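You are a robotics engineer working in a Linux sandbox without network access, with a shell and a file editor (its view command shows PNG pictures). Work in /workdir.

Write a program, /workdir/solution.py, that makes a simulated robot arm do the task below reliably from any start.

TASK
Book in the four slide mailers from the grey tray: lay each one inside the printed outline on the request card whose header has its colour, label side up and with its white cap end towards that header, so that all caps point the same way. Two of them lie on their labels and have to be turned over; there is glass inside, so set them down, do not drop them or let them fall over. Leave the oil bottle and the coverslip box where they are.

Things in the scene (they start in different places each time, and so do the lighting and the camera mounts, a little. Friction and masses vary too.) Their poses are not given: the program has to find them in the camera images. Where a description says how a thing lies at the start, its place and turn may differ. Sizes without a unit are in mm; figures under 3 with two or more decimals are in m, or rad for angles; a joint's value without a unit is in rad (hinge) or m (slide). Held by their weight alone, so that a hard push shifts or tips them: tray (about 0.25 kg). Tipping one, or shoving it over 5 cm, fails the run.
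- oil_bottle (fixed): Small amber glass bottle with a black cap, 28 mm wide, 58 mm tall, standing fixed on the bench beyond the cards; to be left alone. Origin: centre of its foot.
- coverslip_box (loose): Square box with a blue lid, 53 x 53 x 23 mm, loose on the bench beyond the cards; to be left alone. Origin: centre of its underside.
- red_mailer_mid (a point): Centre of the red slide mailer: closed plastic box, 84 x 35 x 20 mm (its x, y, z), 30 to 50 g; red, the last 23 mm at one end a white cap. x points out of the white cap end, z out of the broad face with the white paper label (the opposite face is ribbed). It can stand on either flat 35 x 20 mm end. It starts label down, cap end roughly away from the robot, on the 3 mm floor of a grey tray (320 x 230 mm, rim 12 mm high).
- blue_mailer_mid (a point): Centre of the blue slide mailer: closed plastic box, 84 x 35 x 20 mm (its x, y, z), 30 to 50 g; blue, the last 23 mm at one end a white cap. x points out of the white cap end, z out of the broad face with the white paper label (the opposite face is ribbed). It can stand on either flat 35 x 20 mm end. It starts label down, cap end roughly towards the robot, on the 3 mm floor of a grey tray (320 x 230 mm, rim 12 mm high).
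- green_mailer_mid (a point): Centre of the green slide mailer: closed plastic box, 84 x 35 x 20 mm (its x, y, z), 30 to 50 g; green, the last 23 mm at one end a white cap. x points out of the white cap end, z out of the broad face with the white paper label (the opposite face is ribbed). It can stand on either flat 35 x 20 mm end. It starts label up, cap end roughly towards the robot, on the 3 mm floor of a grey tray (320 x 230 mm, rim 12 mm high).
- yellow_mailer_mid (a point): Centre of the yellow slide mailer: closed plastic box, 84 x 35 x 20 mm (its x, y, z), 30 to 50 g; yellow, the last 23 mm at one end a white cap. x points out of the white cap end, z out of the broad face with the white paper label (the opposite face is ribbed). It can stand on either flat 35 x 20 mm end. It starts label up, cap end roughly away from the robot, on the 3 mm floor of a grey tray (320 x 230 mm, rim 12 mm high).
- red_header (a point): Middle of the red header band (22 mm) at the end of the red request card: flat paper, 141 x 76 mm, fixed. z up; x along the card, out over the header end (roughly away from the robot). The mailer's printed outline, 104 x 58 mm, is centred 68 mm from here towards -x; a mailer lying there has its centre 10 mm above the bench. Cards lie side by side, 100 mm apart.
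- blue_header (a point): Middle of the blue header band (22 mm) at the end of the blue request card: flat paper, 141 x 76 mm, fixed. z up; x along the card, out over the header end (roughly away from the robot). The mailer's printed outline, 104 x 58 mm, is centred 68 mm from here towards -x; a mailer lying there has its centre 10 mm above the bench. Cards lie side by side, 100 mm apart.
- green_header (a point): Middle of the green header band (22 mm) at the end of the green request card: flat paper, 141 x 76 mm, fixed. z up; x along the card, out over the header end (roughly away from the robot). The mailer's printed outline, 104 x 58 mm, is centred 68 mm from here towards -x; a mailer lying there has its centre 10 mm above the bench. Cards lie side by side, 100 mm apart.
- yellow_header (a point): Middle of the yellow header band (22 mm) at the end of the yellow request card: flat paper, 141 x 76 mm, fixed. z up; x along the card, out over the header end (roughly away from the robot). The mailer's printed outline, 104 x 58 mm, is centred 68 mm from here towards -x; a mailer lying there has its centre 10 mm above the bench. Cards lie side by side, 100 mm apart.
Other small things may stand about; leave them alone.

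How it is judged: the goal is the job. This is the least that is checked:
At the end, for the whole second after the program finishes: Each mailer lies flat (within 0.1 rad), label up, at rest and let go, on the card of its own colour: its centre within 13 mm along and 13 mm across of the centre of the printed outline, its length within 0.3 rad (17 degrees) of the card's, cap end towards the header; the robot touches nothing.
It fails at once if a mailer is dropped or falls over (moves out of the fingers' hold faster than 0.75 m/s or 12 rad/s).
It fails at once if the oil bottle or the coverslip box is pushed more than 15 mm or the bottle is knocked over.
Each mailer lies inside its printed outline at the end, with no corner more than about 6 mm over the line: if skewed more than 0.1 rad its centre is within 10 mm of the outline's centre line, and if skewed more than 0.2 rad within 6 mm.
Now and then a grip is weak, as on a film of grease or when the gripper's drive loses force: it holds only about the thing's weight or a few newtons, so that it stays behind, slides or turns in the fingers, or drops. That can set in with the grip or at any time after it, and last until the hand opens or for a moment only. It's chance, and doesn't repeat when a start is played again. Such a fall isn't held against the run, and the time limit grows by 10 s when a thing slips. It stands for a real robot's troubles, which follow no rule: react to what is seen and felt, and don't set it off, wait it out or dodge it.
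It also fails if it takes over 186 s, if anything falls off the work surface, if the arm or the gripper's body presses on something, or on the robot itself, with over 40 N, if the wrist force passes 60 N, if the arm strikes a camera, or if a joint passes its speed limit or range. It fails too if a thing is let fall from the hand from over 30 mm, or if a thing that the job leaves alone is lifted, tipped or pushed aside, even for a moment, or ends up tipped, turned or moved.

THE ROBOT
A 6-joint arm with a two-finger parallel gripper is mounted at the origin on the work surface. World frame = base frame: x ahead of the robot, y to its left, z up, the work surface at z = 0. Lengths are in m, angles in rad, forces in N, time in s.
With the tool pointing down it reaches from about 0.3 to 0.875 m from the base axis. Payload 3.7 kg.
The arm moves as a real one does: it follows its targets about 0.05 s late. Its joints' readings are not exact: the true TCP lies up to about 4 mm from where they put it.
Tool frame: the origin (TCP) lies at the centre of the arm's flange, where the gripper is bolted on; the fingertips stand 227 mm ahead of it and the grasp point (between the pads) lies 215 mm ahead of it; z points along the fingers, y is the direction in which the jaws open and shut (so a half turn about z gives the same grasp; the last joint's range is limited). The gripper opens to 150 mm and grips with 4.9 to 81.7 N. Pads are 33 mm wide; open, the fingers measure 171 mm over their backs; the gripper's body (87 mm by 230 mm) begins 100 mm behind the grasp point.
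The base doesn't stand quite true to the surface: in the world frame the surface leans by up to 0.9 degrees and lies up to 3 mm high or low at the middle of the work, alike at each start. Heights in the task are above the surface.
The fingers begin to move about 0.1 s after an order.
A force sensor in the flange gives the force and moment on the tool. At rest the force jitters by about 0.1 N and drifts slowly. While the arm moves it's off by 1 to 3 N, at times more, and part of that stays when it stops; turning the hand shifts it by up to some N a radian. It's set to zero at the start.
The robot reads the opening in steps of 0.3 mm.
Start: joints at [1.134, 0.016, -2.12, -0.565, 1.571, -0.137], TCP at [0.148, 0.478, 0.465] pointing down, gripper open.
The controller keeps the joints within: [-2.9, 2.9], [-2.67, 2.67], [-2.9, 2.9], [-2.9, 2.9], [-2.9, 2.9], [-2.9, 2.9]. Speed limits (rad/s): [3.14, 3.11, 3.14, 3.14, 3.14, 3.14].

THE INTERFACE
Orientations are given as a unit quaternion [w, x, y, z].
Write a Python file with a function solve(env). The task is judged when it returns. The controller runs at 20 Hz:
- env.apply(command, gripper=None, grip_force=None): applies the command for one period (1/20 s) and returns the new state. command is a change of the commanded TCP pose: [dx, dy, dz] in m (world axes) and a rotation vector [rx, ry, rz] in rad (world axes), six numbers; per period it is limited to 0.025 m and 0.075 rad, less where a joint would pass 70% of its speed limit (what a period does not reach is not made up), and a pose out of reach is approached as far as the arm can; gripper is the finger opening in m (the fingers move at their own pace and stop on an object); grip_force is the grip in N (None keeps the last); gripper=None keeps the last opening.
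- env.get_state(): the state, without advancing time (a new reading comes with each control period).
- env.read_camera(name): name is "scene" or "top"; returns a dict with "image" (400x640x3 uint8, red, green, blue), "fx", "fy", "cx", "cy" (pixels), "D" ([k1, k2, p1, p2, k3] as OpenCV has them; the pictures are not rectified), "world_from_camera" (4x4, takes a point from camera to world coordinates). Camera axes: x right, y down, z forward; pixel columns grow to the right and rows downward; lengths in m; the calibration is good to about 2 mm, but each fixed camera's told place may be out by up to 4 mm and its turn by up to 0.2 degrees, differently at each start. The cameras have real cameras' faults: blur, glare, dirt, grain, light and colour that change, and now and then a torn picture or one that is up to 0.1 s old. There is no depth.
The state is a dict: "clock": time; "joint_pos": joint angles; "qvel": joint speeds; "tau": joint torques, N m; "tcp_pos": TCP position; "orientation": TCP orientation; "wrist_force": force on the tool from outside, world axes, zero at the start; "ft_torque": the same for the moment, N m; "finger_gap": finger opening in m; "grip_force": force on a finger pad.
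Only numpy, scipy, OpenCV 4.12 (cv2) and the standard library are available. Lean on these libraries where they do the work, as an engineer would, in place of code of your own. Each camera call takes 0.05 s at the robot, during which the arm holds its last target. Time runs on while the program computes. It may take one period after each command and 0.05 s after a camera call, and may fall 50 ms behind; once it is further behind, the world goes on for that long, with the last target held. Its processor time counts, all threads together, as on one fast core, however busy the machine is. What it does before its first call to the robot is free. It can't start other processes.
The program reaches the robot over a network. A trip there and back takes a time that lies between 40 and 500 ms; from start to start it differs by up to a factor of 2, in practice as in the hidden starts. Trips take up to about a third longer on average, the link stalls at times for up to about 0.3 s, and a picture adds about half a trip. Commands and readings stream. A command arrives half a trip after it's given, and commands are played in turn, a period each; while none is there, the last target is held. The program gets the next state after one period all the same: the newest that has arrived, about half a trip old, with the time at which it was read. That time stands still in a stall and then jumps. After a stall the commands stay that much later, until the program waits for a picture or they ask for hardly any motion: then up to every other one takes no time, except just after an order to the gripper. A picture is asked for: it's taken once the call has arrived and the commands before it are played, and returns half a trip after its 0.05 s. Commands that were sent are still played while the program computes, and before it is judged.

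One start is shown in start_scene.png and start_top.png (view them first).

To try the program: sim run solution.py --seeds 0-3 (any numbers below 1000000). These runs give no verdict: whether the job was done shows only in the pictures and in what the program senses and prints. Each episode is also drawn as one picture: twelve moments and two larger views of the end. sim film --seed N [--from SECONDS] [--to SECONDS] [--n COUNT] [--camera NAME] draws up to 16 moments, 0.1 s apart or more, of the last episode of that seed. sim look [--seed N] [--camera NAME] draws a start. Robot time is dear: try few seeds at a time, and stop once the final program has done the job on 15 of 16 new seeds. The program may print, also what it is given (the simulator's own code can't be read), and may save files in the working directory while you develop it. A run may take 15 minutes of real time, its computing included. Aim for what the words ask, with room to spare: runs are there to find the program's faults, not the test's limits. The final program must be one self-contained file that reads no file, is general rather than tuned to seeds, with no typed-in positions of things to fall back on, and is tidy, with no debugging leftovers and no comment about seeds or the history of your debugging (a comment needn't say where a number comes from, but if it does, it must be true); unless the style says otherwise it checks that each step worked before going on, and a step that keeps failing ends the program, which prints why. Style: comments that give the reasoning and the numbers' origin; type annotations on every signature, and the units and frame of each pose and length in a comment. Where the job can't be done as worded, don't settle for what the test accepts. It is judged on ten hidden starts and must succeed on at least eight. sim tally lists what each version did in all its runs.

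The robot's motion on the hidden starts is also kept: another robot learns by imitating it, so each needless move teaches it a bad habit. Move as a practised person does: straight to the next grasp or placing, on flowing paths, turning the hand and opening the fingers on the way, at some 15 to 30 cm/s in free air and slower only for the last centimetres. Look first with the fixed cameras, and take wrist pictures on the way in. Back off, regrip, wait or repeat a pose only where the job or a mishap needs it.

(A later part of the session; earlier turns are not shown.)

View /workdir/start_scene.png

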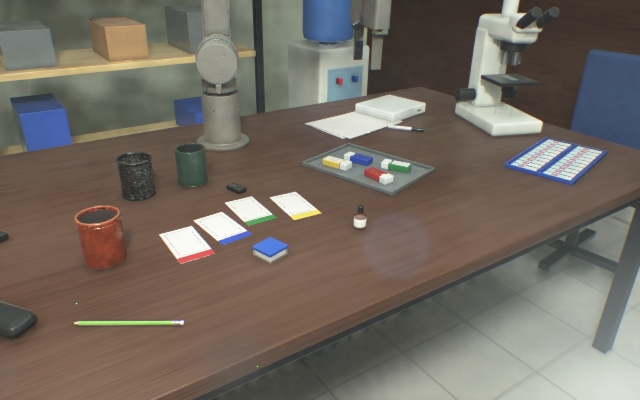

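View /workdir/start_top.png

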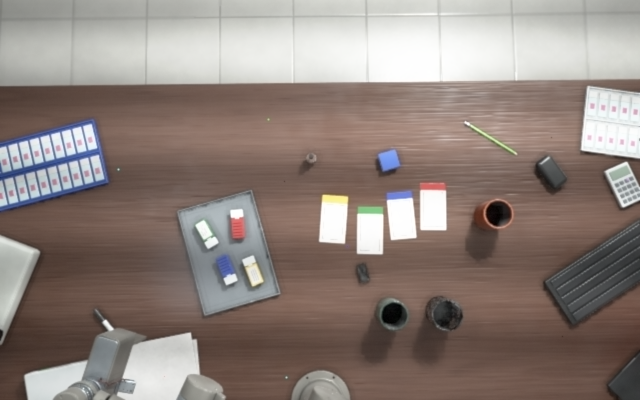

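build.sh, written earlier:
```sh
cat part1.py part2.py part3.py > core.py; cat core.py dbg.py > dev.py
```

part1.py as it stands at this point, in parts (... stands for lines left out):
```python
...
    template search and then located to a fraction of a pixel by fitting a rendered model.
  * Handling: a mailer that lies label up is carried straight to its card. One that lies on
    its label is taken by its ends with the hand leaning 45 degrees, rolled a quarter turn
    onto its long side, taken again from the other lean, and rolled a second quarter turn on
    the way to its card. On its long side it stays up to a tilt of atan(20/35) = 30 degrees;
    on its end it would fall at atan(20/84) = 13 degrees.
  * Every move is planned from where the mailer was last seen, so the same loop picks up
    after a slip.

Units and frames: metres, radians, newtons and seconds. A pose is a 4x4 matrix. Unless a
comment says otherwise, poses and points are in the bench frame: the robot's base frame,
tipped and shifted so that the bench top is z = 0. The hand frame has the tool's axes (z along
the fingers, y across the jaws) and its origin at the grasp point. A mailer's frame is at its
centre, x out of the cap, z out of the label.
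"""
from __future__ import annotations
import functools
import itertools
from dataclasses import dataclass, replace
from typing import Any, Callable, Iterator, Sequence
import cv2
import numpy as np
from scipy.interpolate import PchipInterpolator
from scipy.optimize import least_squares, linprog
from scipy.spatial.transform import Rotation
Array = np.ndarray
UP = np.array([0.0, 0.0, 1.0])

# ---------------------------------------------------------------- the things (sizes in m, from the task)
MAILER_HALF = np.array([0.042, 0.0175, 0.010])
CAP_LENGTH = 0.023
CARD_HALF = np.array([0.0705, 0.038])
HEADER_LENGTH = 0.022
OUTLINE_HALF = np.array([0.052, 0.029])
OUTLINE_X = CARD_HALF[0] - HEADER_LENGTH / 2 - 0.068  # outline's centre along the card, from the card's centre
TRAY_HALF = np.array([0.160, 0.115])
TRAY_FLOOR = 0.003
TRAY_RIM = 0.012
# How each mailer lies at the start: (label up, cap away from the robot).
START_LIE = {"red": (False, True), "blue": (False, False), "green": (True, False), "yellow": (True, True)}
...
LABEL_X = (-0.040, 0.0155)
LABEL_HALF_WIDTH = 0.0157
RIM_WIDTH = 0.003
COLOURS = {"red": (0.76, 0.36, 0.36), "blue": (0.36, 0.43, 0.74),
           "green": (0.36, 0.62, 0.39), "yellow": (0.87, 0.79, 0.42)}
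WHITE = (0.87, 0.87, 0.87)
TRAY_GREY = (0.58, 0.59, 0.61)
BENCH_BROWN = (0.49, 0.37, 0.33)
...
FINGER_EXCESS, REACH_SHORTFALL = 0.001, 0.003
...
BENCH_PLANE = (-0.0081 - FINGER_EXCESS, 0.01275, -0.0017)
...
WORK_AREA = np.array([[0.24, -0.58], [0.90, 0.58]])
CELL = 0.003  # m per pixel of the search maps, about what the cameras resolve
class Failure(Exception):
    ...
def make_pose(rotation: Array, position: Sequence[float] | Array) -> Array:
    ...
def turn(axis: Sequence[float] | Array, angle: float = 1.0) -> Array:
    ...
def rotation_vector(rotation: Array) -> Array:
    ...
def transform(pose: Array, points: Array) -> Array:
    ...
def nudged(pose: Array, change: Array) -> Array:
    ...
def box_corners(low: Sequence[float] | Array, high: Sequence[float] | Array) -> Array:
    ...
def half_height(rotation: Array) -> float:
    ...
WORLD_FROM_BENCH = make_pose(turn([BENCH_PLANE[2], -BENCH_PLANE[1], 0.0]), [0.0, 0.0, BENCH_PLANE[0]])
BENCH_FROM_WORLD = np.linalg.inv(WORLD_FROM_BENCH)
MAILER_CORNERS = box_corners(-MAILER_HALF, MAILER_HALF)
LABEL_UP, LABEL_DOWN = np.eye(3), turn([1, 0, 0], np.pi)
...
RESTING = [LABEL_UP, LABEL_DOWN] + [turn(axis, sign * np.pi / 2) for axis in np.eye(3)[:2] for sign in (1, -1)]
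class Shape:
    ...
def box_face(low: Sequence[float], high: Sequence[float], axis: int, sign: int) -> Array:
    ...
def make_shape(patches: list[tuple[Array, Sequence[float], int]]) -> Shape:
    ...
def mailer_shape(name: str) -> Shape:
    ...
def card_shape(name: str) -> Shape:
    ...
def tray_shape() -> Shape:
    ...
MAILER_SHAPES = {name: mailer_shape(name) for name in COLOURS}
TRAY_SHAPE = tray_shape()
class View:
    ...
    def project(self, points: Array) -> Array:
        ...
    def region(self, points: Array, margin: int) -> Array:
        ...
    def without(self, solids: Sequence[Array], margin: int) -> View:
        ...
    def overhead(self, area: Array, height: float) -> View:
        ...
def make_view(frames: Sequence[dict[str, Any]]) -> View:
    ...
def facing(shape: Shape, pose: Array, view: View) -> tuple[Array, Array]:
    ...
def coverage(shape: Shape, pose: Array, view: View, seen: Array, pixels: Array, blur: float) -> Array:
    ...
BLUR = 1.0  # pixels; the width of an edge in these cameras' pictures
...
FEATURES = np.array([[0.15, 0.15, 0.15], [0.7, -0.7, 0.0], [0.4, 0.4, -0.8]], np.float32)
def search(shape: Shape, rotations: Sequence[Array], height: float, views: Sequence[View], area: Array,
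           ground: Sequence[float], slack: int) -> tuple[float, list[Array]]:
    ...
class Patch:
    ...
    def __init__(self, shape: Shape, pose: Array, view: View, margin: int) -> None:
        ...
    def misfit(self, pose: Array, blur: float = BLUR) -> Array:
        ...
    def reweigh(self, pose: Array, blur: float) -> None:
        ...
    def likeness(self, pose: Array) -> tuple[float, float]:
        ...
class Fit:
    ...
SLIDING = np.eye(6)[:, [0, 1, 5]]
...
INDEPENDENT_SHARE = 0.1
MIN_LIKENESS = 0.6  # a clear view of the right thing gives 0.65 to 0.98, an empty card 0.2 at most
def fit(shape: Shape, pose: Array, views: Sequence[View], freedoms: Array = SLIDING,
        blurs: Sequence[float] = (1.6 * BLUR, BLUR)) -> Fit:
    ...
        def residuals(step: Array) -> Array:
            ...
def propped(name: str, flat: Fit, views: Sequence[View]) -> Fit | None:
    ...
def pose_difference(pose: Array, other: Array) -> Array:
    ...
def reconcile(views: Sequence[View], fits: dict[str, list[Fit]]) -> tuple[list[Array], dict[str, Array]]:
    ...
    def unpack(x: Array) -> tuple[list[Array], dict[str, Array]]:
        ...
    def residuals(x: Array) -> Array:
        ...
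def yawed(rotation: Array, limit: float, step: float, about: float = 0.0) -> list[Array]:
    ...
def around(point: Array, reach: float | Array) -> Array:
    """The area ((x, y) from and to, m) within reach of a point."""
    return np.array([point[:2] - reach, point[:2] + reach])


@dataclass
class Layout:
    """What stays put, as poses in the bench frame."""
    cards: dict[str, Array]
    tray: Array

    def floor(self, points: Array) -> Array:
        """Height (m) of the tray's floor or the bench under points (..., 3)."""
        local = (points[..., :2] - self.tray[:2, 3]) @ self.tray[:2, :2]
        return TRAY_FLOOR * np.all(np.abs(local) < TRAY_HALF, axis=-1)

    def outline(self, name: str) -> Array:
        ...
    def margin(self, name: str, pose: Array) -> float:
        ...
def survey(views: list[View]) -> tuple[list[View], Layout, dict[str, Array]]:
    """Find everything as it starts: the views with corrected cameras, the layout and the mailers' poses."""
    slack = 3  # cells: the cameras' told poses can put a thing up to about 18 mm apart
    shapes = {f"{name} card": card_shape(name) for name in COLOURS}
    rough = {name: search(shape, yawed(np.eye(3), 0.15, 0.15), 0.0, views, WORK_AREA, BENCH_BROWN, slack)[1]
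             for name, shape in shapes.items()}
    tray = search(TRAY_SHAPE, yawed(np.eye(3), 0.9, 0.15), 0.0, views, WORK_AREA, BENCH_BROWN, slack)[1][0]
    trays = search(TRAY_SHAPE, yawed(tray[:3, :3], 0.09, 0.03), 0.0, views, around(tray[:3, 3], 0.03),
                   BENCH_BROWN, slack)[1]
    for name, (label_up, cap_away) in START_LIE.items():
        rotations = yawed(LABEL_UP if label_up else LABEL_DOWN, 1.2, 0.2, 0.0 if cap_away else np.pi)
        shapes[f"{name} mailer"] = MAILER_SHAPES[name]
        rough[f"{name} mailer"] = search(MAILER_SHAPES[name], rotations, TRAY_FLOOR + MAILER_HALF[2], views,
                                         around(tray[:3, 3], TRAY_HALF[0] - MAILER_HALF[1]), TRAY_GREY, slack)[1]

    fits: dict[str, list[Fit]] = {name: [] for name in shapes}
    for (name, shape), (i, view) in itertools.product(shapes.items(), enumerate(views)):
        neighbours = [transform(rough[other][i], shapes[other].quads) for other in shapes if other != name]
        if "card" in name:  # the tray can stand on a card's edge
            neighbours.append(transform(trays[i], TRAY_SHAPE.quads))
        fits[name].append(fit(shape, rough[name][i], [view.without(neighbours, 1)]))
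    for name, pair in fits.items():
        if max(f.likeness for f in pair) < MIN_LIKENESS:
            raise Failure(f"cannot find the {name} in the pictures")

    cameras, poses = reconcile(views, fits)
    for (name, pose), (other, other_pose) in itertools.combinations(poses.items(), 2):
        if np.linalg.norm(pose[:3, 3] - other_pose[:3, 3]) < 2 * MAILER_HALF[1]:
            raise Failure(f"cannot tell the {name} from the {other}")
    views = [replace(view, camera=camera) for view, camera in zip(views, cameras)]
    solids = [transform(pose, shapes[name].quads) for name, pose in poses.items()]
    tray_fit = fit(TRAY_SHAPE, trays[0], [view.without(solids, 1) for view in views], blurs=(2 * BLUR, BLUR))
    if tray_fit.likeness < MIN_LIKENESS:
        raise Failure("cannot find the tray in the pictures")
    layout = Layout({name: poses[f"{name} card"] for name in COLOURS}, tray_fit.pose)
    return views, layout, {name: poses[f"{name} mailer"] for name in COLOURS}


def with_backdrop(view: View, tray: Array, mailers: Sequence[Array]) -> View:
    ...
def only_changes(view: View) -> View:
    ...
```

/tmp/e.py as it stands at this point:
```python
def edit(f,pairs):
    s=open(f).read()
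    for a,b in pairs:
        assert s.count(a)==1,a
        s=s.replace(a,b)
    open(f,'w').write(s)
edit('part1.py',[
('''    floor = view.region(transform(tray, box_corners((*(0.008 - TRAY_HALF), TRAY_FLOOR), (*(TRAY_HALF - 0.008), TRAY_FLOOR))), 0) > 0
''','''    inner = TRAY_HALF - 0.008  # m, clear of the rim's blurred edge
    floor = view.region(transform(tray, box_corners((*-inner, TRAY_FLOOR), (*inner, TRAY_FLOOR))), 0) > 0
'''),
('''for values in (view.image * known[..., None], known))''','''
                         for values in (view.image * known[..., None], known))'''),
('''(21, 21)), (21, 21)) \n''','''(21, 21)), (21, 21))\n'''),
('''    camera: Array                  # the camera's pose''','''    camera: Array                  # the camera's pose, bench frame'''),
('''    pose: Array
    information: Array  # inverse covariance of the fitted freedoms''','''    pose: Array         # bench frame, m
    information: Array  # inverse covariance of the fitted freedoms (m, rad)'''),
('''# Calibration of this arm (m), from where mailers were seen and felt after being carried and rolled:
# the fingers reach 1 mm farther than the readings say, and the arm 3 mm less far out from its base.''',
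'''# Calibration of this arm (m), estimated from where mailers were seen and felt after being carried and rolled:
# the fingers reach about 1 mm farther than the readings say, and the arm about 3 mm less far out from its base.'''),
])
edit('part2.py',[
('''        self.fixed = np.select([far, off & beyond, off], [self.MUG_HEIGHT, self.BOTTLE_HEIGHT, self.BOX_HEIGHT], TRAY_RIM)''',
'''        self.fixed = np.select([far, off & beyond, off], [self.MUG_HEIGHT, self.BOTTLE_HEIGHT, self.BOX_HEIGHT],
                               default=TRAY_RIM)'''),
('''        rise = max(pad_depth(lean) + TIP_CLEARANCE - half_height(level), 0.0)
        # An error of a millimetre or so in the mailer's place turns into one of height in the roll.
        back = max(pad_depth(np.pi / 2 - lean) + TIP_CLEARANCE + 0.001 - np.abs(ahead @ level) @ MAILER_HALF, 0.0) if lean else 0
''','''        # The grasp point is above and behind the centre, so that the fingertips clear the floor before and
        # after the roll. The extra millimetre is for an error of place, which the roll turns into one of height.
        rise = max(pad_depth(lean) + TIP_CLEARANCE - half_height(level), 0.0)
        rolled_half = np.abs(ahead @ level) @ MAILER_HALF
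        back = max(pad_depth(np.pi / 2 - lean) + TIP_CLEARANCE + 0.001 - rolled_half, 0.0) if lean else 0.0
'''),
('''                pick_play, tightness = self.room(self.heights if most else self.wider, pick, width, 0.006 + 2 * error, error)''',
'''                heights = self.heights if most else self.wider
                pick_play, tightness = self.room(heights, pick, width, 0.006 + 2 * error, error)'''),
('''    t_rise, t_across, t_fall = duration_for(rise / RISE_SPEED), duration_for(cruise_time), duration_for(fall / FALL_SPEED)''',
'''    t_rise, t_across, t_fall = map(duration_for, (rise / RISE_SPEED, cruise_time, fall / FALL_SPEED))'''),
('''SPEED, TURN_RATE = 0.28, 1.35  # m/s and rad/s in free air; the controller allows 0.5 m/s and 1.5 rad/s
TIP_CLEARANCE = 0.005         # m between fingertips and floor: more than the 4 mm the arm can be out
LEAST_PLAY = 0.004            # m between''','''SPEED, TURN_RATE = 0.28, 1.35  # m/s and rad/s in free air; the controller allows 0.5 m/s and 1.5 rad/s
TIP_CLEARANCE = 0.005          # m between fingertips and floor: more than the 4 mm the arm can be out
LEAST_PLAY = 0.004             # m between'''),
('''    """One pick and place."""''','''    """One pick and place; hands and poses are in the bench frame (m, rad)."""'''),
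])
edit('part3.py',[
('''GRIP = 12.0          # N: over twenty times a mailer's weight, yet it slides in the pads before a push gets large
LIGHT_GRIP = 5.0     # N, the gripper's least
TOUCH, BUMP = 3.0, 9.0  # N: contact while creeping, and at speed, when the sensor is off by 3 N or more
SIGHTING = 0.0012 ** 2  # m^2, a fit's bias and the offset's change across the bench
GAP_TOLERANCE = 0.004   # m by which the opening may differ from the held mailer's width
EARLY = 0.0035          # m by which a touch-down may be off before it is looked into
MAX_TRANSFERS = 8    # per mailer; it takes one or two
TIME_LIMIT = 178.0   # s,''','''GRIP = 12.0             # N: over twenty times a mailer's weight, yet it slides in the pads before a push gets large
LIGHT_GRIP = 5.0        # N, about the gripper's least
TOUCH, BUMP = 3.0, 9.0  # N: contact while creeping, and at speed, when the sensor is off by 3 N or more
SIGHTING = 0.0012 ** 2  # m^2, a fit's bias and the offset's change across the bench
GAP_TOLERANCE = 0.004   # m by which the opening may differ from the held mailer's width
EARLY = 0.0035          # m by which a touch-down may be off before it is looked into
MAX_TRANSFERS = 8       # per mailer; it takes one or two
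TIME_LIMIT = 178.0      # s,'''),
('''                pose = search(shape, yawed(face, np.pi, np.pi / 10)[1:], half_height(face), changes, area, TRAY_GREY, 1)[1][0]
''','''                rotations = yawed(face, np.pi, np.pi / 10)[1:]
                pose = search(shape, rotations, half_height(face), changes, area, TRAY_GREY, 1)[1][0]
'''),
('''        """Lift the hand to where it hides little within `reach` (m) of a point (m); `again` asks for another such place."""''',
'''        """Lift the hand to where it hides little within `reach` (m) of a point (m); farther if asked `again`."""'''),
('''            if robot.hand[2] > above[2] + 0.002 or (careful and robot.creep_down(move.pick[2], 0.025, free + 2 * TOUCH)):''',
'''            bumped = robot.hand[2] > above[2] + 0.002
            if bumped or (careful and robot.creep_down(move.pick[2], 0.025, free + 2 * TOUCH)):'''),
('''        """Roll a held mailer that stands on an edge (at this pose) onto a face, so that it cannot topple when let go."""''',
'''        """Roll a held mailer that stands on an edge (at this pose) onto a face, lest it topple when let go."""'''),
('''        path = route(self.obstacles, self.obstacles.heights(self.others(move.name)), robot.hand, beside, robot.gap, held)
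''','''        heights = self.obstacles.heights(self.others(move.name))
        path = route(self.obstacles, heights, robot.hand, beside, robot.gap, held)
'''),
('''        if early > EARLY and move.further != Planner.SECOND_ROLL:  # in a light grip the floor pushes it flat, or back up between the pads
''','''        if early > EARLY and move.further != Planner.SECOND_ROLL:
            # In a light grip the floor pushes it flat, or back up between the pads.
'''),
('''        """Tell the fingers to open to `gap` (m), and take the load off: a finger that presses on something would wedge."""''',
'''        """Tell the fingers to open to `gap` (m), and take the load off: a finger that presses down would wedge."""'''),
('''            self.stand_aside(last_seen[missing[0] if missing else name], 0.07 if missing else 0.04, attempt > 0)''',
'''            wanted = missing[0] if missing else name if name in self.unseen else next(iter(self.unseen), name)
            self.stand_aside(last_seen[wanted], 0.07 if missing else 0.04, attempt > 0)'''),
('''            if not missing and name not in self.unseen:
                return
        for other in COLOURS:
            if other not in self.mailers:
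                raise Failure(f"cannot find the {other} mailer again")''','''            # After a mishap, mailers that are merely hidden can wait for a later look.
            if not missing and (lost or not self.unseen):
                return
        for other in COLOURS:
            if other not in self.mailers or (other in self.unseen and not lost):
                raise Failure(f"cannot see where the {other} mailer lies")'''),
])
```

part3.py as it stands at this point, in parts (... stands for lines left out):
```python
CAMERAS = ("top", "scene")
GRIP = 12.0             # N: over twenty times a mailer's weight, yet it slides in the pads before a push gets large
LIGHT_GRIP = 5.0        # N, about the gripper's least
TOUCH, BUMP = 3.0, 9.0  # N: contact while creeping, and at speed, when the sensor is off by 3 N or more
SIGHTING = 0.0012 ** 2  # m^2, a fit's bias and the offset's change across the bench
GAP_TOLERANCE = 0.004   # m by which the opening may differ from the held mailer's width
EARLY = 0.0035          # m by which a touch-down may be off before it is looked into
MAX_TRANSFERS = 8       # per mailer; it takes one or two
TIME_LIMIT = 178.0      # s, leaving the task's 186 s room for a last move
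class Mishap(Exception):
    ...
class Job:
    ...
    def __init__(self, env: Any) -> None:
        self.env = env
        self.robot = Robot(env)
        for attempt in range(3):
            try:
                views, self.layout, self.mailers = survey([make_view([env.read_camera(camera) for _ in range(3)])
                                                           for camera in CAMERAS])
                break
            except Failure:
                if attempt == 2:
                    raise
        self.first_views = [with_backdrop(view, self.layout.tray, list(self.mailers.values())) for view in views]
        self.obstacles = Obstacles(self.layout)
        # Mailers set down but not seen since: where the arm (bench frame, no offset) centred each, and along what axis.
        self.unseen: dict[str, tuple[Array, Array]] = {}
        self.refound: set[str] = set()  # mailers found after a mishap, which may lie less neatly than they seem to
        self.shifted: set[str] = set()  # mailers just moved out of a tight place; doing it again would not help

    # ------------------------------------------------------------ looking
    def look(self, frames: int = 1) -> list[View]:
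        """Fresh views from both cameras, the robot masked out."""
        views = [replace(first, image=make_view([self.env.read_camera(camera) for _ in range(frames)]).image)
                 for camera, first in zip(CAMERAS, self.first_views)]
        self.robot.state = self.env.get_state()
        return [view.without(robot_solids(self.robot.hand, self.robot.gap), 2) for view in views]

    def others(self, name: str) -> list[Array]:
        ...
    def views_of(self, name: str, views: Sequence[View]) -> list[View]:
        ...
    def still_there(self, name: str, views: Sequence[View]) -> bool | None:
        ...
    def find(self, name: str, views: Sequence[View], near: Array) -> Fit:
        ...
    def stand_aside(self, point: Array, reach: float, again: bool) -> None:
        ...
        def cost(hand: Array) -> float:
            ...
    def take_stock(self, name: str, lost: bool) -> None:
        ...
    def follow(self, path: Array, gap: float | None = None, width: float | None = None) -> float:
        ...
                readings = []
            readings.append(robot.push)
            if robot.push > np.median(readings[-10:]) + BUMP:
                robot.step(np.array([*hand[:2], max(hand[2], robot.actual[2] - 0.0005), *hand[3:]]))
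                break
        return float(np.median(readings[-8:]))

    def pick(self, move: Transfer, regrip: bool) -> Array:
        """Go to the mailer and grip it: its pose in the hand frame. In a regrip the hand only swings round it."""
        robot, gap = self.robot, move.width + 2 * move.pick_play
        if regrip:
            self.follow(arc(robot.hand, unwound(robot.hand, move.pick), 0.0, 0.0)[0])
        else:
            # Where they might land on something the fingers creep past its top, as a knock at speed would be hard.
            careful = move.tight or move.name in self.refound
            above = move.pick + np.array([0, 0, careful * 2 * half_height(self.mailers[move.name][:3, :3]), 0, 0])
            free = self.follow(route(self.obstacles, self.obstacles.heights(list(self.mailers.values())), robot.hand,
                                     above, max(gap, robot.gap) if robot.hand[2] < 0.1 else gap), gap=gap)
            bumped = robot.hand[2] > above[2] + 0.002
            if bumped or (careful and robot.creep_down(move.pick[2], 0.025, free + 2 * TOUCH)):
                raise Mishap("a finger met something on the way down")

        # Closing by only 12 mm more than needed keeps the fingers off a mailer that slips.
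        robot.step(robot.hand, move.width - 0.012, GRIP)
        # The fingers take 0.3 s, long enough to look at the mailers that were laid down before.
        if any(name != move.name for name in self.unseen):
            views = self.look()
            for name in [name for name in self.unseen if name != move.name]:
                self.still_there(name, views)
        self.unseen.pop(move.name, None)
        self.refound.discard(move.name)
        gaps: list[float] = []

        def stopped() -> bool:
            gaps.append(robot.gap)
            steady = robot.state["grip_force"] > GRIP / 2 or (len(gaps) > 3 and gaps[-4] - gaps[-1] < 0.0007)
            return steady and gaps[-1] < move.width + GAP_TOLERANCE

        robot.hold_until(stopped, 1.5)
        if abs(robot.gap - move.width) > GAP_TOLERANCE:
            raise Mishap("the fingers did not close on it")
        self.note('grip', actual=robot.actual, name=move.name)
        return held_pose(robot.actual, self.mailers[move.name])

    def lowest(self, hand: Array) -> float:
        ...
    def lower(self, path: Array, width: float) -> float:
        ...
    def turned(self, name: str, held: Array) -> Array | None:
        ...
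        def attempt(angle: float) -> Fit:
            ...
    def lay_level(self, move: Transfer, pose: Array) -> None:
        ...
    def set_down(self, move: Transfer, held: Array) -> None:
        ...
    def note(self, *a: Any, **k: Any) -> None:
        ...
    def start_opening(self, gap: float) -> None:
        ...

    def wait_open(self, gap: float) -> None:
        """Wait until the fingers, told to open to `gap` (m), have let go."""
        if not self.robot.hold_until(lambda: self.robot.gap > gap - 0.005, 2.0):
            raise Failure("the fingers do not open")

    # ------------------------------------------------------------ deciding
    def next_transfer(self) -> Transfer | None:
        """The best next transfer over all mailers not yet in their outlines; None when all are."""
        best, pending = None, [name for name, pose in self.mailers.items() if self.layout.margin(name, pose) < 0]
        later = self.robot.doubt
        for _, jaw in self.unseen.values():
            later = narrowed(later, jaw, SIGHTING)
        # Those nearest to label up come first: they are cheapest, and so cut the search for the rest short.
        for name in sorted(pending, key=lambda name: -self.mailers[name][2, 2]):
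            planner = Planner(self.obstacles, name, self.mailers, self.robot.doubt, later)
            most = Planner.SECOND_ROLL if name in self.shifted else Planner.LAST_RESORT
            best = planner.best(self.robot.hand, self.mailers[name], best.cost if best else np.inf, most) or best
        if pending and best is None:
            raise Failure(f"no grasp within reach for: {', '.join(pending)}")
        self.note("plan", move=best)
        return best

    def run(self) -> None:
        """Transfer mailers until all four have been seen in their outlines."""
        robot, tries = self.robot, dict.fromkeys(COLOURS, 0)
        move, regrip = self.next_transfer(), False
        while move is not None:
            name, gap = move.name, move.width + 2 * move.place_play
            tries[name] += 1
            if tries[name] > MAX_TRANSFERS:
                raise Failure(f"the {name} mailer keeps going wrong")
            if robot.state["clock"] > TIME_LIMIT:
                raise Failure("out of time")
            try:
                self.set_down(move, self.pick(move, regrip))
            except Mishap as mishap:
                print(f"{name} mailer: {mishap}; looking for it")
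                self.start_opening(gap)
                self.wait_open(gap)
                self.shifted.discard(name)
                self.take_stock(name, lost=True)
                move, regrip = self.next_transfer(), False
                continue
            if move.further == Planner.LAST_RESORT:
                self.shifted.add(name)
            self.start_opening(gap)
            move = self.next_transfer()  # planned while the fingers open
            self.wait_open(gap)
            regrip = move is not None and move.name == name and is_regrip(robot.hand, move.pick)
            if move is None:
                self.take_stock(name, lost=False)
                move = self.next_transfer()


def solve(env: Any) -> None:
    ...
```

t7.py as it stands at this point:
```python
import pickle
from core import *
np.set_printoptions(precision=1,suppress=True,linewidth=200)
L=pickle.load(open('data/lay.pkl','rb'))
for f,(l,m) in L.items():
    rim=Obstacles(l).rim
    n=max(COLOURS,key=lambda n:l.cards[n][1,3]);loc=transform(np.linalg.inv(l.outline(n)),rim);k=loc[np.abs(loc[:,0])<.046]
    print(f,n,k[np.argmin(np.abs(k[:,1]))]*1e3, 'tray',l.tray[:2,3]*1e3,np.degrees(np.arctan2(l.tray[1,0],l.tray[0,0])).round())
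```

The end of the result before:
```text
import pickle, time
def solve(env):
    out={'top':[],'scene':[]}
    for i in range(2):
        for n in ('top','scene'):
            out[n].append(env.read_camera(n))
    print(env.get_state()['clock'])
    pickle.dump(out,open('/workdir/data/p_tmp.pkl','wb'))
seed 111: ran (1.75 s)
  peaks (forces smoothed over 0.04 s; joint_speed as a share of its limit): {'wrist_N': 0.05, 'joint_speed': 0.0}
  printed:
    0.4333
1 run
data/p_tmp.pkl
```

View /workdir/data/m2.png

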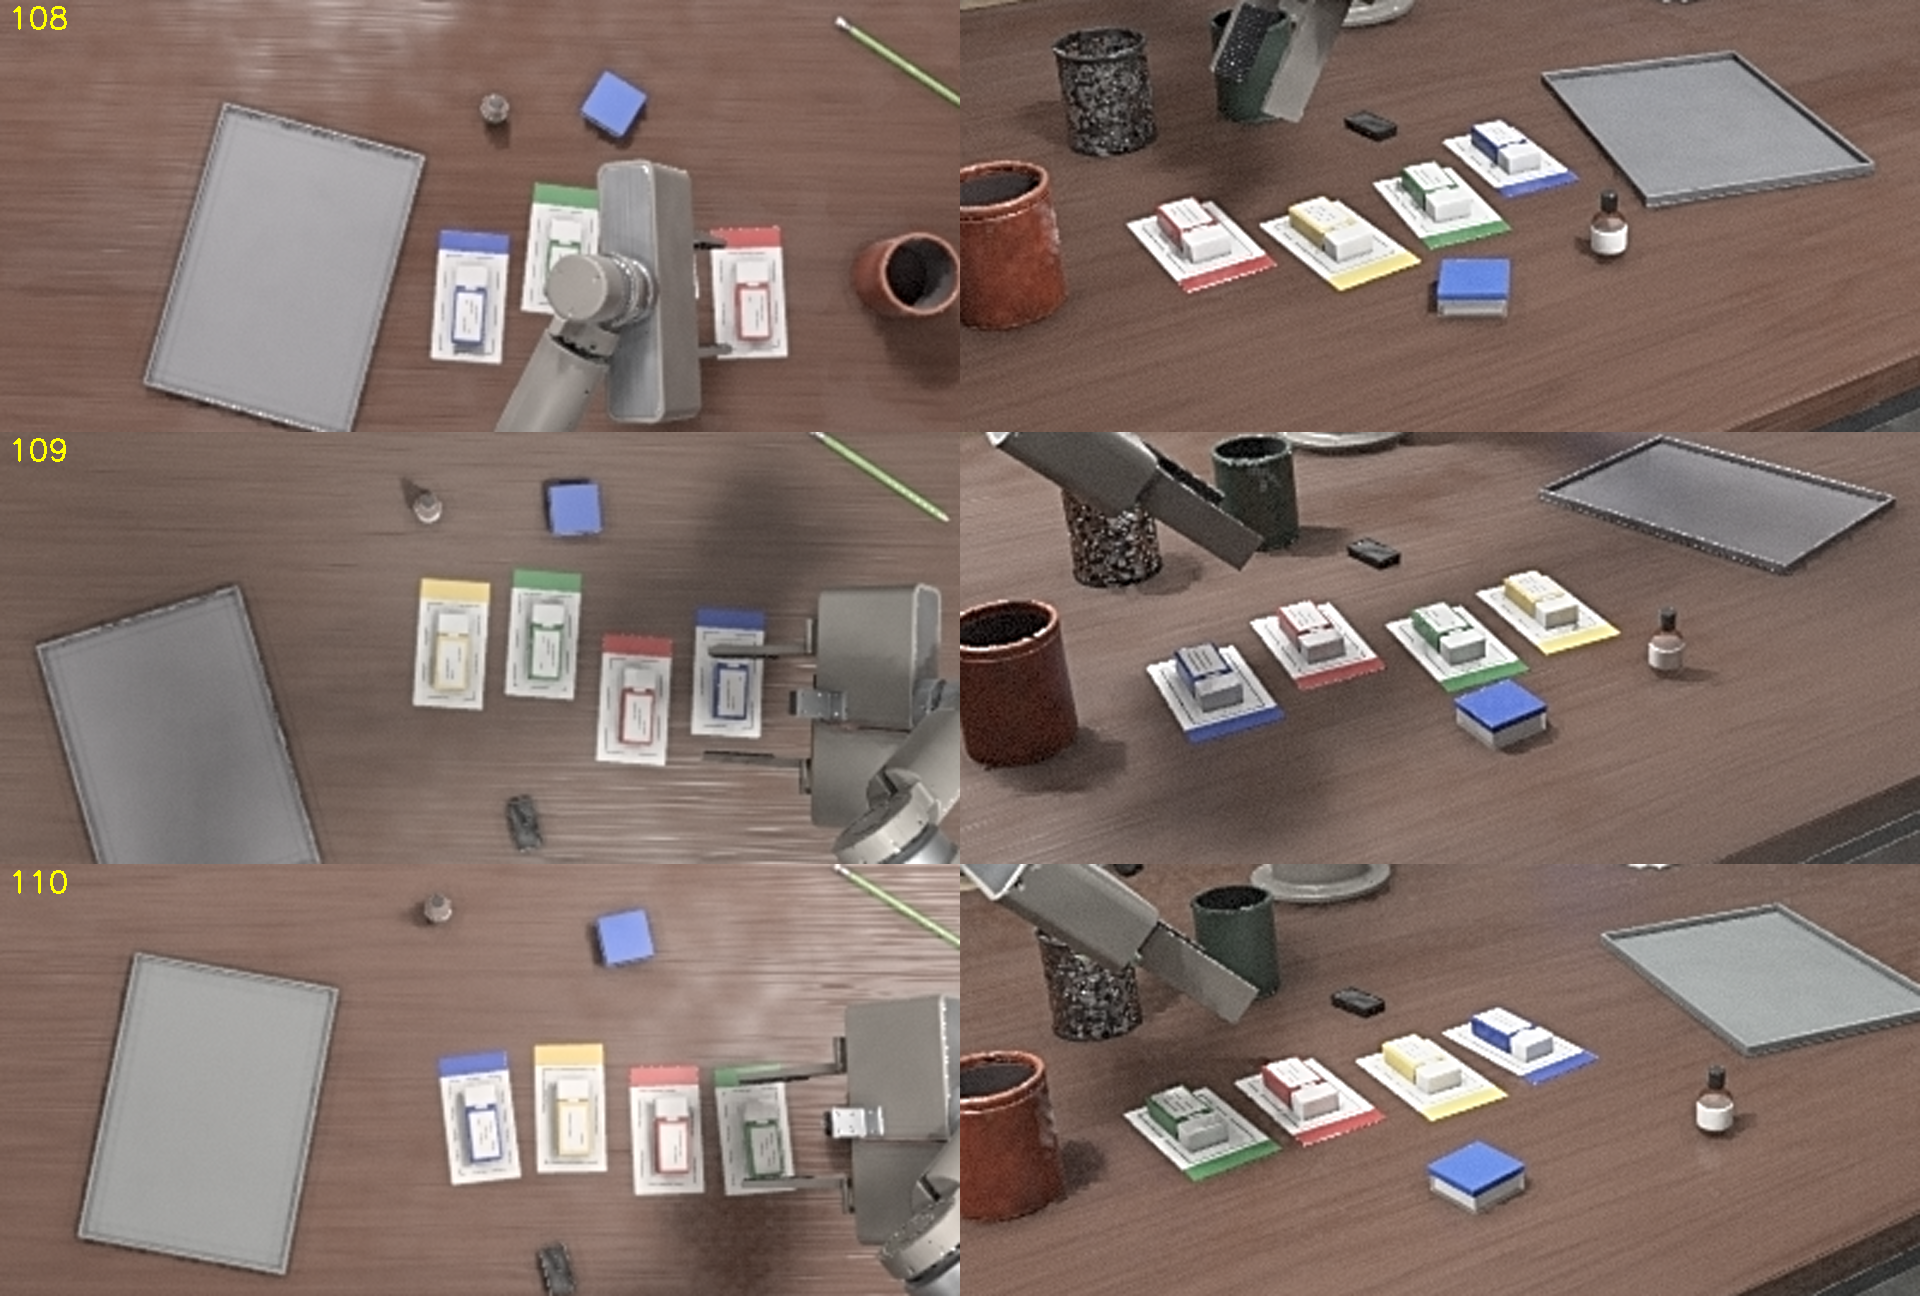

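```bash
cd /workdir; mv data/p_tmp.pkl data/p_111.pkl; python - <<'EOF'
import pickle,cv2,numpy as np
d=pickle.load(open('data/p_111.pkl','rb'))
cv2.imwrite('data/m.png',np.vstack([cv2.resize(d[n][0]['image'][100:330,120:560,::-1],None,fx=3.5,fy=3.5,interpolation=cv2.INTER_CUBIC) for n in('top','scene')]))
EOF
```

View /workdir/data/m.png

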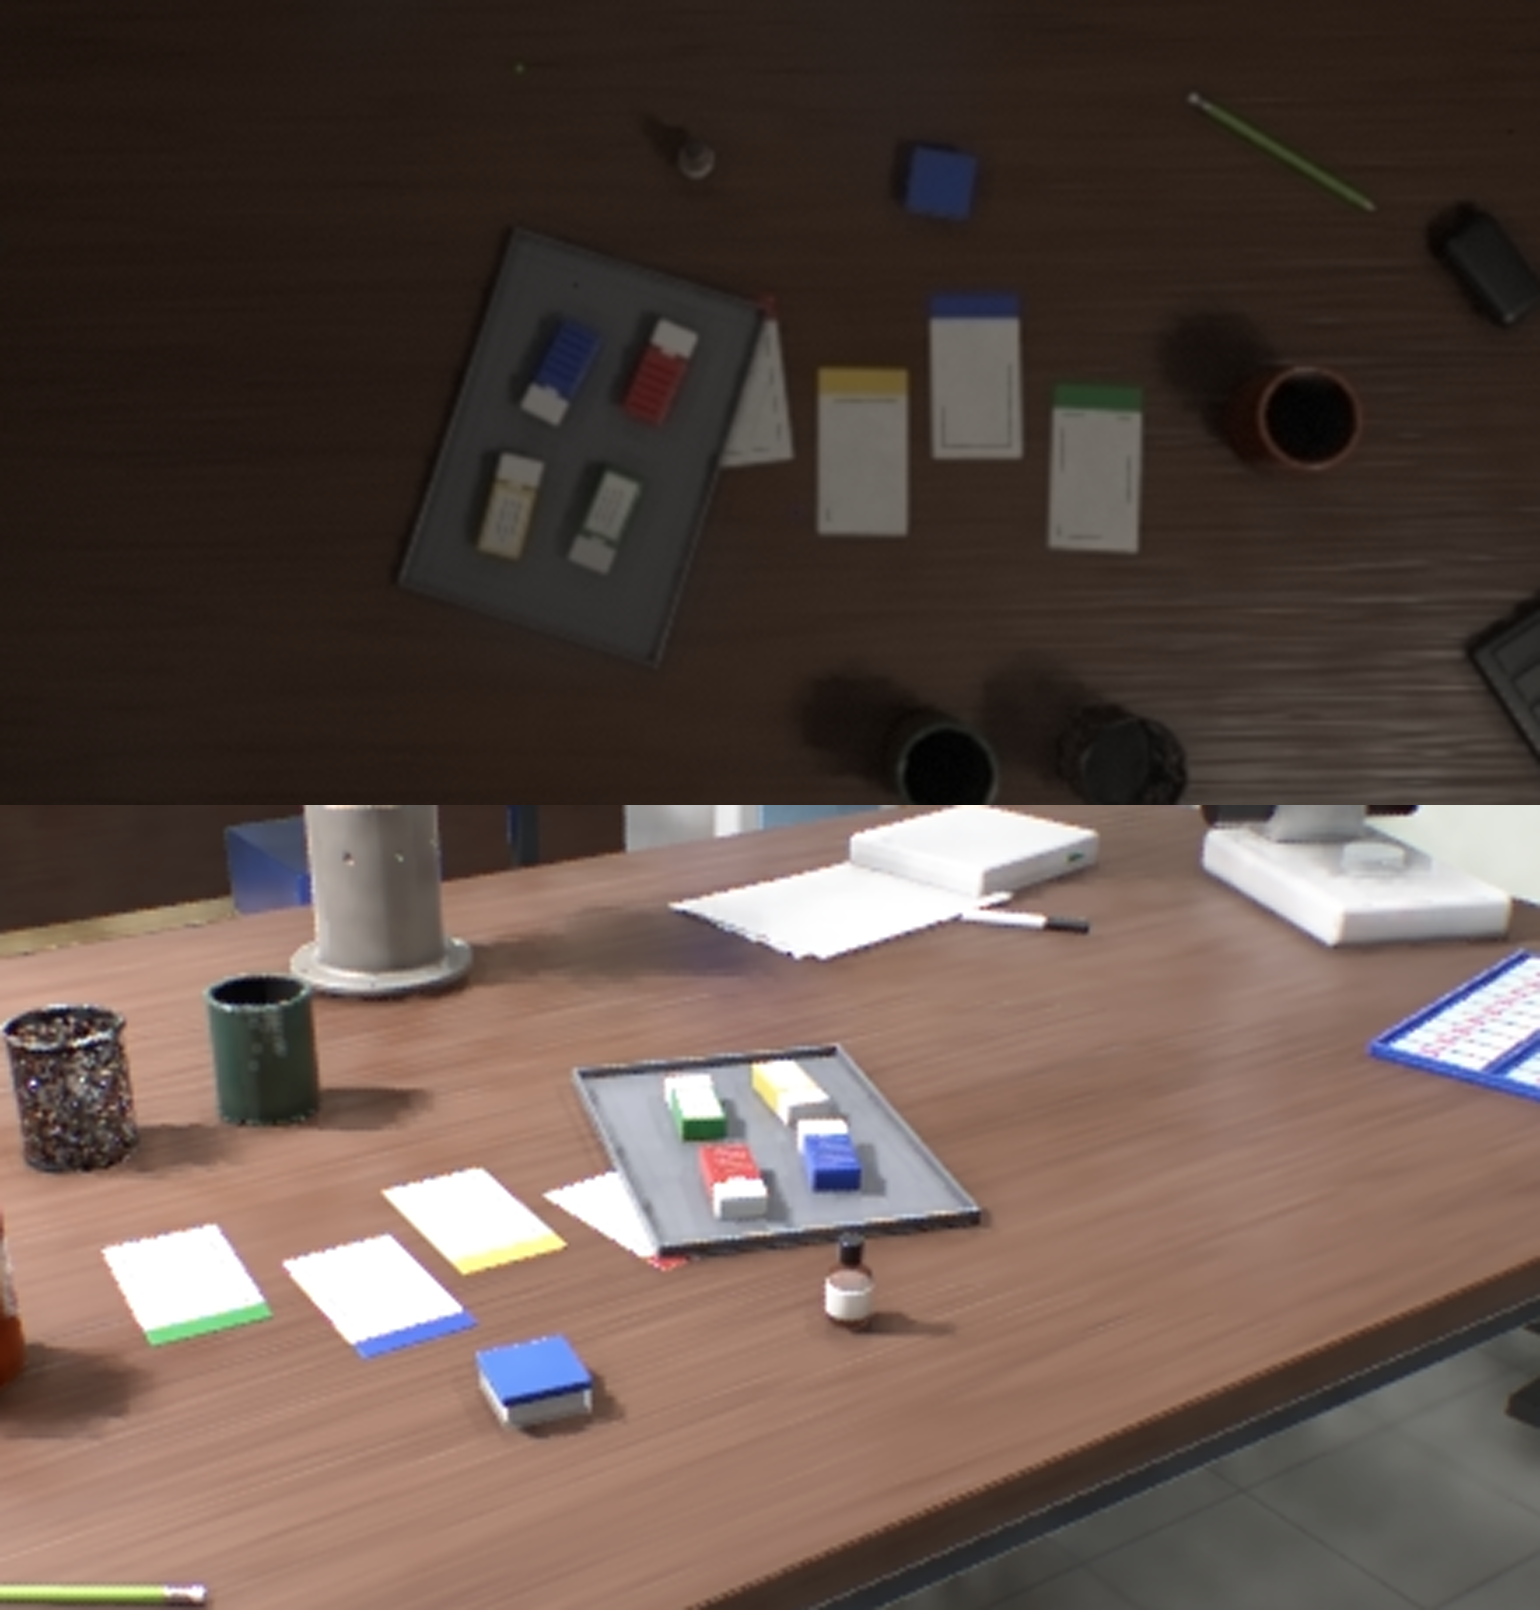

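```bash
cd /workdir; export OMP_NUM_THREADS=1 OPENBLAS_NUM_THREADS=1; cat > /tmp/e.py <<'EOF'
def edit(f,pairs):
    s=open(f).read()
    for a,b in pairs:
        assert s.count(a)==1,a
        s=s.replace(a,b)
    open(f,'w').write(s)
edit('part1.py',[
('''    after a slip.
''','''    after a slip.
  * The tray is only moved if it stands on a card's outline, and then by less than 5 cm.
'''),
('''HEADER_LENGTH = 0.022
''','''CARD_SPACING = 0.100
HEADER_LENGTH = 0.022
'''),
('''    """What stays put, as poses in the bench frame."""
    cards: dict[str, Array]
    tray: Array
''','''    """What stays put, as poses in the bench frame (m)."""
    cards: dict[str, Array]  # one may be missing: it is under the tray
    tray: Array

    def overlap(self, card: Array) -> float:
        """How far (m) the tray's long side reaches over the room that a mailer and the fingers need on this card."""
        room = np.mgrid[-1:1:15j, -1:1:7j, 0:1].reshape(3, -1).T * (OUTLINE_HALF[0], MAILER_HALF[1], 0)
        local = np.abs(transform(np.linalg.inv(self.tray) @ card, room + (OUTLINE_X, 0, 0)))
        return float(np.max(TRAY_HALF[1] - local[local[:, 0] < TRAY_HALF[0], 1], initial=0.0))

    def hides_card(self) -> bool:
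        """Whether the cards found lie in an unbroken row, and the tray covers the next place in it."""
        row = sorted(self.cards.values(), key=lambda card: np.linalg.norm(card[:3, 3] - self.tray[:3, 3]))
        span = row[0][:3, 3] - row[-1][:3, 3]
        step = CARD_SPACING * span / np.linalg.norm(span)
        return bool(np.linalg.norm(span) < (len(row) - 0.5) * CARD_SPACING
                    and self.overlap(nudged(row[0], np.r_[step, 0, 0, 0])) > 0)
'''),
('''    rough = {name: search(shape, yawed(np.eye(3), 0.15, 0.15), 0.0, views, WORK_AREA, BENCH_BROWN, slack)[1]
             for name, shape in shapes.items()}
''','''    matches = {name: search(shape, yawed(np.eye(3), 0.15, 0.15), 0.0, views, WORK_AREA, BENCH_BROWN, slack)
               for name, shape in shapes.items()}
    rough = {name: poses for name, (_, poses) in matches.items()}
'''),
('''    fits: dict[str, list[Fit]] = {name: [] for name in shapes}
    for (name, shape), (i, view) in itertools.product(shapes.items(), enumerate(views)):
        neighbours = [transform(rough[other][i], shapes[other].quads) for other in shapes if other != name]
        if "card" in name:  # the tray can stand on a card's edge
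            neighbours.append(transform(trays[i], TRAY_SHAPE.quads))
        fits[name].append(fit(shape, rough[name][i], [view.without(neighbours, 1)]))
''','''    def refine(name: str, i: int) -> Fit:
        """The thing's fit in view i, with its neighbours masked out."""
        neighbours = [transform(rough[other][i], shapes[other].quads) for other in shapes if other != name]
        if "card" not in name:
            return fit(shapes[name], rough[name][i], [views[i].without(neighbours, 1)])
        # The tray can stand on a card. That throws the search off, so the fit starts with softer edges.
        view = views[i].without(neighbours + [transform(trays[i], TRAY_SHAPE.quads)], 1)
        return fit(shapes[name], rough[name][i], [view], blurs=(3 * BLUR, 1.6 * BLUR, BLUR))

    faintest = min(matches, key=lambda name: matches[name][0])
    if max(refine(faintest, i).likeness for i in range(len(views))) < MIN_LIKENESS:
        del shapes[faintest]
    fits = {name: [refine(name, i) for i in range(len(views))] for name in shapes}
'''),
('''    layout = Layout({name: poses[f"{name} card"] for name in COLOURS}, tray_fit.pose)
''','''    layout = Layout({name: poses[f"{name} card"] for name in COLOURS if f"{name} card" in poses}, tray_fit.pose)
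    if faintest not in shapes and not layout.hides_card():
        raise Failure(f"cannot find the {faintest} in the pictures")
'''),
])
edit('part3.py',[
('''MAX_TRANSFERS = 8 ''','''# The tray may not be shoved over 50 mm. A slide of 36 mm can come out 5 mm longer, and an overlap of 15 mm
# that is left makes the last mailer, laid 8 mm off centre, nudge it by another 7 mm.
MOST_SLIDE, MOST_OVERLAP = 0.036, 0.015  # m
MAX_TRANSFERS = 8 '''),
('''        self.robot = Robot(env)
        for attempt in range(3):
            try:
                views, self.layout, self.mailers = survey([make_view([env.read_camera(camera) for _ in range(3)])
                                                           for camera in CAMERAS])
                break
            except Failure:
                if attempt == 2:
                    raise
        self.first_views = [with_backdrop(view, self.layout.tray, list(self.mailers.values())) for view in views]
        self.obstacles = Obstacles(self.layout)
''','''        self.robot = Robot(env)
        self.take_survey()
'''),
('''    def look(self, frames''','''    def take_survey(self) -> None:
        """Find the cards, the tray and the mailers; the arm has to be at its start, out of the cameras' way."""
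        for attempt in range(3):
            views = [make_view([self.env.read_camera(camera) for _ in range(3)]) for camera in CAMERAS]
            try:
                views, self.layout, self.mailers = survey(views)
                break
            except Failure:
                if attempt == 2:
                    raise
        self.first_views = [with_backdrop(view, self.layout.tray, list(self.mailers.values())) for view in views]
        self.obstacles = Obstacles(self.layout)

    def look(self, frames'''),
('''    def pick(self''','''    def slide_tray(self, length: float) -> None:
        """Slide the tray this far (m) away from the cards, and take the arm back to where it was.

        The open fingers straddle the middle of the rim, and one pad pushes; gripping the rim could lift the tray.
        """
        robot, tray, start = self.robot, self.layout.tray, self.robot.hand
        heights, gap = self.obstacles.heights(list(self.mailers.values())), 0.022  # m: 9.5 mm to each side of the rim
        cards = np.mean([card[:3, 3] for card in self.layout.cards.values()], axis=0)
        away = np.r_[tray[:3, 1] * np.sign(tray[:3, 1] @ (tray[:3, 3] - cards)), 0.0, 0.0]
        low = TRAY_FLOOR + 0.003 + TIP_AHEAD  # m; the pad overlaps the top 6 mm of the rim
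        yaw = np.arctan2(tray[1, 0], tray[0, 0])
        hands = [np.array([*tray[:2, 3], low + TRAY_RIM, side, 0.0]) - (TRAY_HALF[1] - RIM_WIDTH / 2) * away
                 for side in (yaw, yaw + np.pi)]
        hands = [hand for hand in hands if posture(hand) is not None]
        if not hands:
            raise Failure("the tray's rim is out of reach")
        above = min(hands, key=lambda hand: travel_time(start, hand))
        free = self.follow(route(self.obstacles, heights, start, above, gap), gap=gap)
        if robot.creep_down(low, 0.025, free + 2 * TOUCH):
            raise Failure("a finger met something beside the tray's rim")
        # Push gently, then draw back 6 mm so that the pad does not drag the rim up.
        for travel, seconds in ((length + (gap - RIM_WIDTH) / 2, 1.0), (-0.006, 0.3)):
            times = PERIOD * np.arange(1, round(seconds / PERIOD) + 1)
            for hand in robot.hand + np.outer(travel * ease(times, seconds), away):
                robot.step(hand)
                if np.linalg.norm(robot.state["wrist_force"]) > 20.0:  # N; the loaded tray weighs about 4 N
                    raise Failure("the tray does not slide")
        self.follow(route(self.obstacles, heights, robot.hand, start, gap))

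    def pick(self'''),
('''    def next_transfer(self''','''    def uncover_cards(self) -> None:
        """Slide the tray off the cards if it stands on much of an outline."""
        def overlap() -> float:
            hidden = len(self.layout.cards) < len(COLOURS)
            return np.inf if hidden else max(map(self.layout.overlap, self.layout.cards.values()))

        if overlap() > MOST_OVERLAP:
            print("The tray stands on a card; sliding it off.")
            self.slide_tray(min(overlap() + 0.003, MOST_SLIDE))
            self.take_survey()
            if overlap() > MOST_OVERLAP:
                raise Failure("the tray still covers a card, and may not be moved any farther")

    def next_transfer(self'''),
('''        robot, tries = self.robot, dict.fromkeys(COLOURS, 0)
''','''        self.uncover_cards()
        robot, tries = self.robot, dict.fromkeys(COLOURS, 0)
'''),
])
EOF
python /tmp/e.py; sh build.sh; cat > t12.py <<'EOF'
import pickle,glob,time,sys
from core import *
np.set_printoptions(precision=0,suppress=True,linewidth=200)
L=pickle.load(open('data/lay.pkl','rb'));rng=np.random.default_rng(1)
def ov(l): return np.inf if len(l.cards)<4 else max(map(l.overlap,l.cards.values()))*1e3
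d=pickle.load(open('data/p_111.pkl','rb'));v,l,m=survey([make_view(d[n]) for n in CAMERAS]);print(111,list(l.cards),ov(l),l.tray[:2,3])
for f in sorted(L):
    d=pickle.load(open(f,'rb'));raw=[make_view(d[n]) for n in CAMERAS];t=time.time();v,l,m=survey(raw);t=time.time()-t
    out=['%.0f d%.1f t%.1f'%(ov(l),1e3*max(np.abs(l.cards[n]-L[f][0].cards[n])[:2,3].max() for n in COLOURS),t)]
    n=max(COLOURS,key=lambda n:l.cards[n][1,3])
    for want in (8,20,32,45):
        if ov(l)>0: break
        dx=np.clip(l.cards[n][0,3]-l.tray[0,3]+rng.uniform(-.06,.02),-.05,.05)
        for dy in np.arange(0,.4,.002):
            sh=np.array([dx,-dy,0]);t2=nudged(l.tray,np.r_[sh,0,0,0])
            if Layout(l.cards,t2).overlap(l.cards[n])*1e3>want:break
        new=[]
        for r,w in zip(raw,v):
            q=transform(l.tray,np.array([[1,1,0],[1,-1,0],[-1,-1,0],[-1,1,0]])*(.16,.115,0)+(0,0,.006))
            H=cv2.getPerspectiveTransform(w.project(q).astype('f'),w.project(q+sh).astype('f'))
            mask=w.region(np.vstack([transform(l.tray,TRAY_SHAPE.quads).reshape(-1,3)]+[transform(p,MAILER_CORNERS) for p in m.values()]),0)
            im=r.image.copy();big=cv2.dilate(mask,np.ones((5,5)))>0;im[big]=np.median(im[(cv2.dilate(mask,np.ones((15,15)))>0)&~big],axis=0)
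            a=cv2.warpPerspective(mask.astype('f'),H,(640,400))[...,None]
            new.append(replace(r,image=a*cv2.warpPerspective(r.image,H,(640,400))+(1-a)*im))
        try:
            _,l2,_=survey(new)
            out.append('%d:%.0f'%(want,ov(l2))+(' e%s'%(pose_difference(l2.cards[n],l.cards[n])[[0,1,5]]*[1e3,1e3,57]) if n in l2.cards else ' '+','.join(set(COLOURS)-set(l2.cards)-{n})))
        except Failure as e: out.append('%d:%s'%(want,e))
    print(f[-7:-4],n,' | '.join(out))
EOF
python t12.py
```

```text
Traceback (most recent call last):
  File "/workdir/t12.py", line 6, in <module>
    d=pickle.load(open('data/p_111.pkl','rb'));v,l,m=survey([make_view(d[n]) for n in CAMERAS]);print(111,list(l.cards),ov(l),l.tray[:2,3])
                                                     ~~~~~~^^^^^^^^^^^^^^^^^^^^^^^^^^^^^^^^^^^^
  File "/workdir/core.py", line 536, in survey
    raise Failure("cannot find the tray in the pictures")
core.Failure: cannot find the tray in the pictures
```

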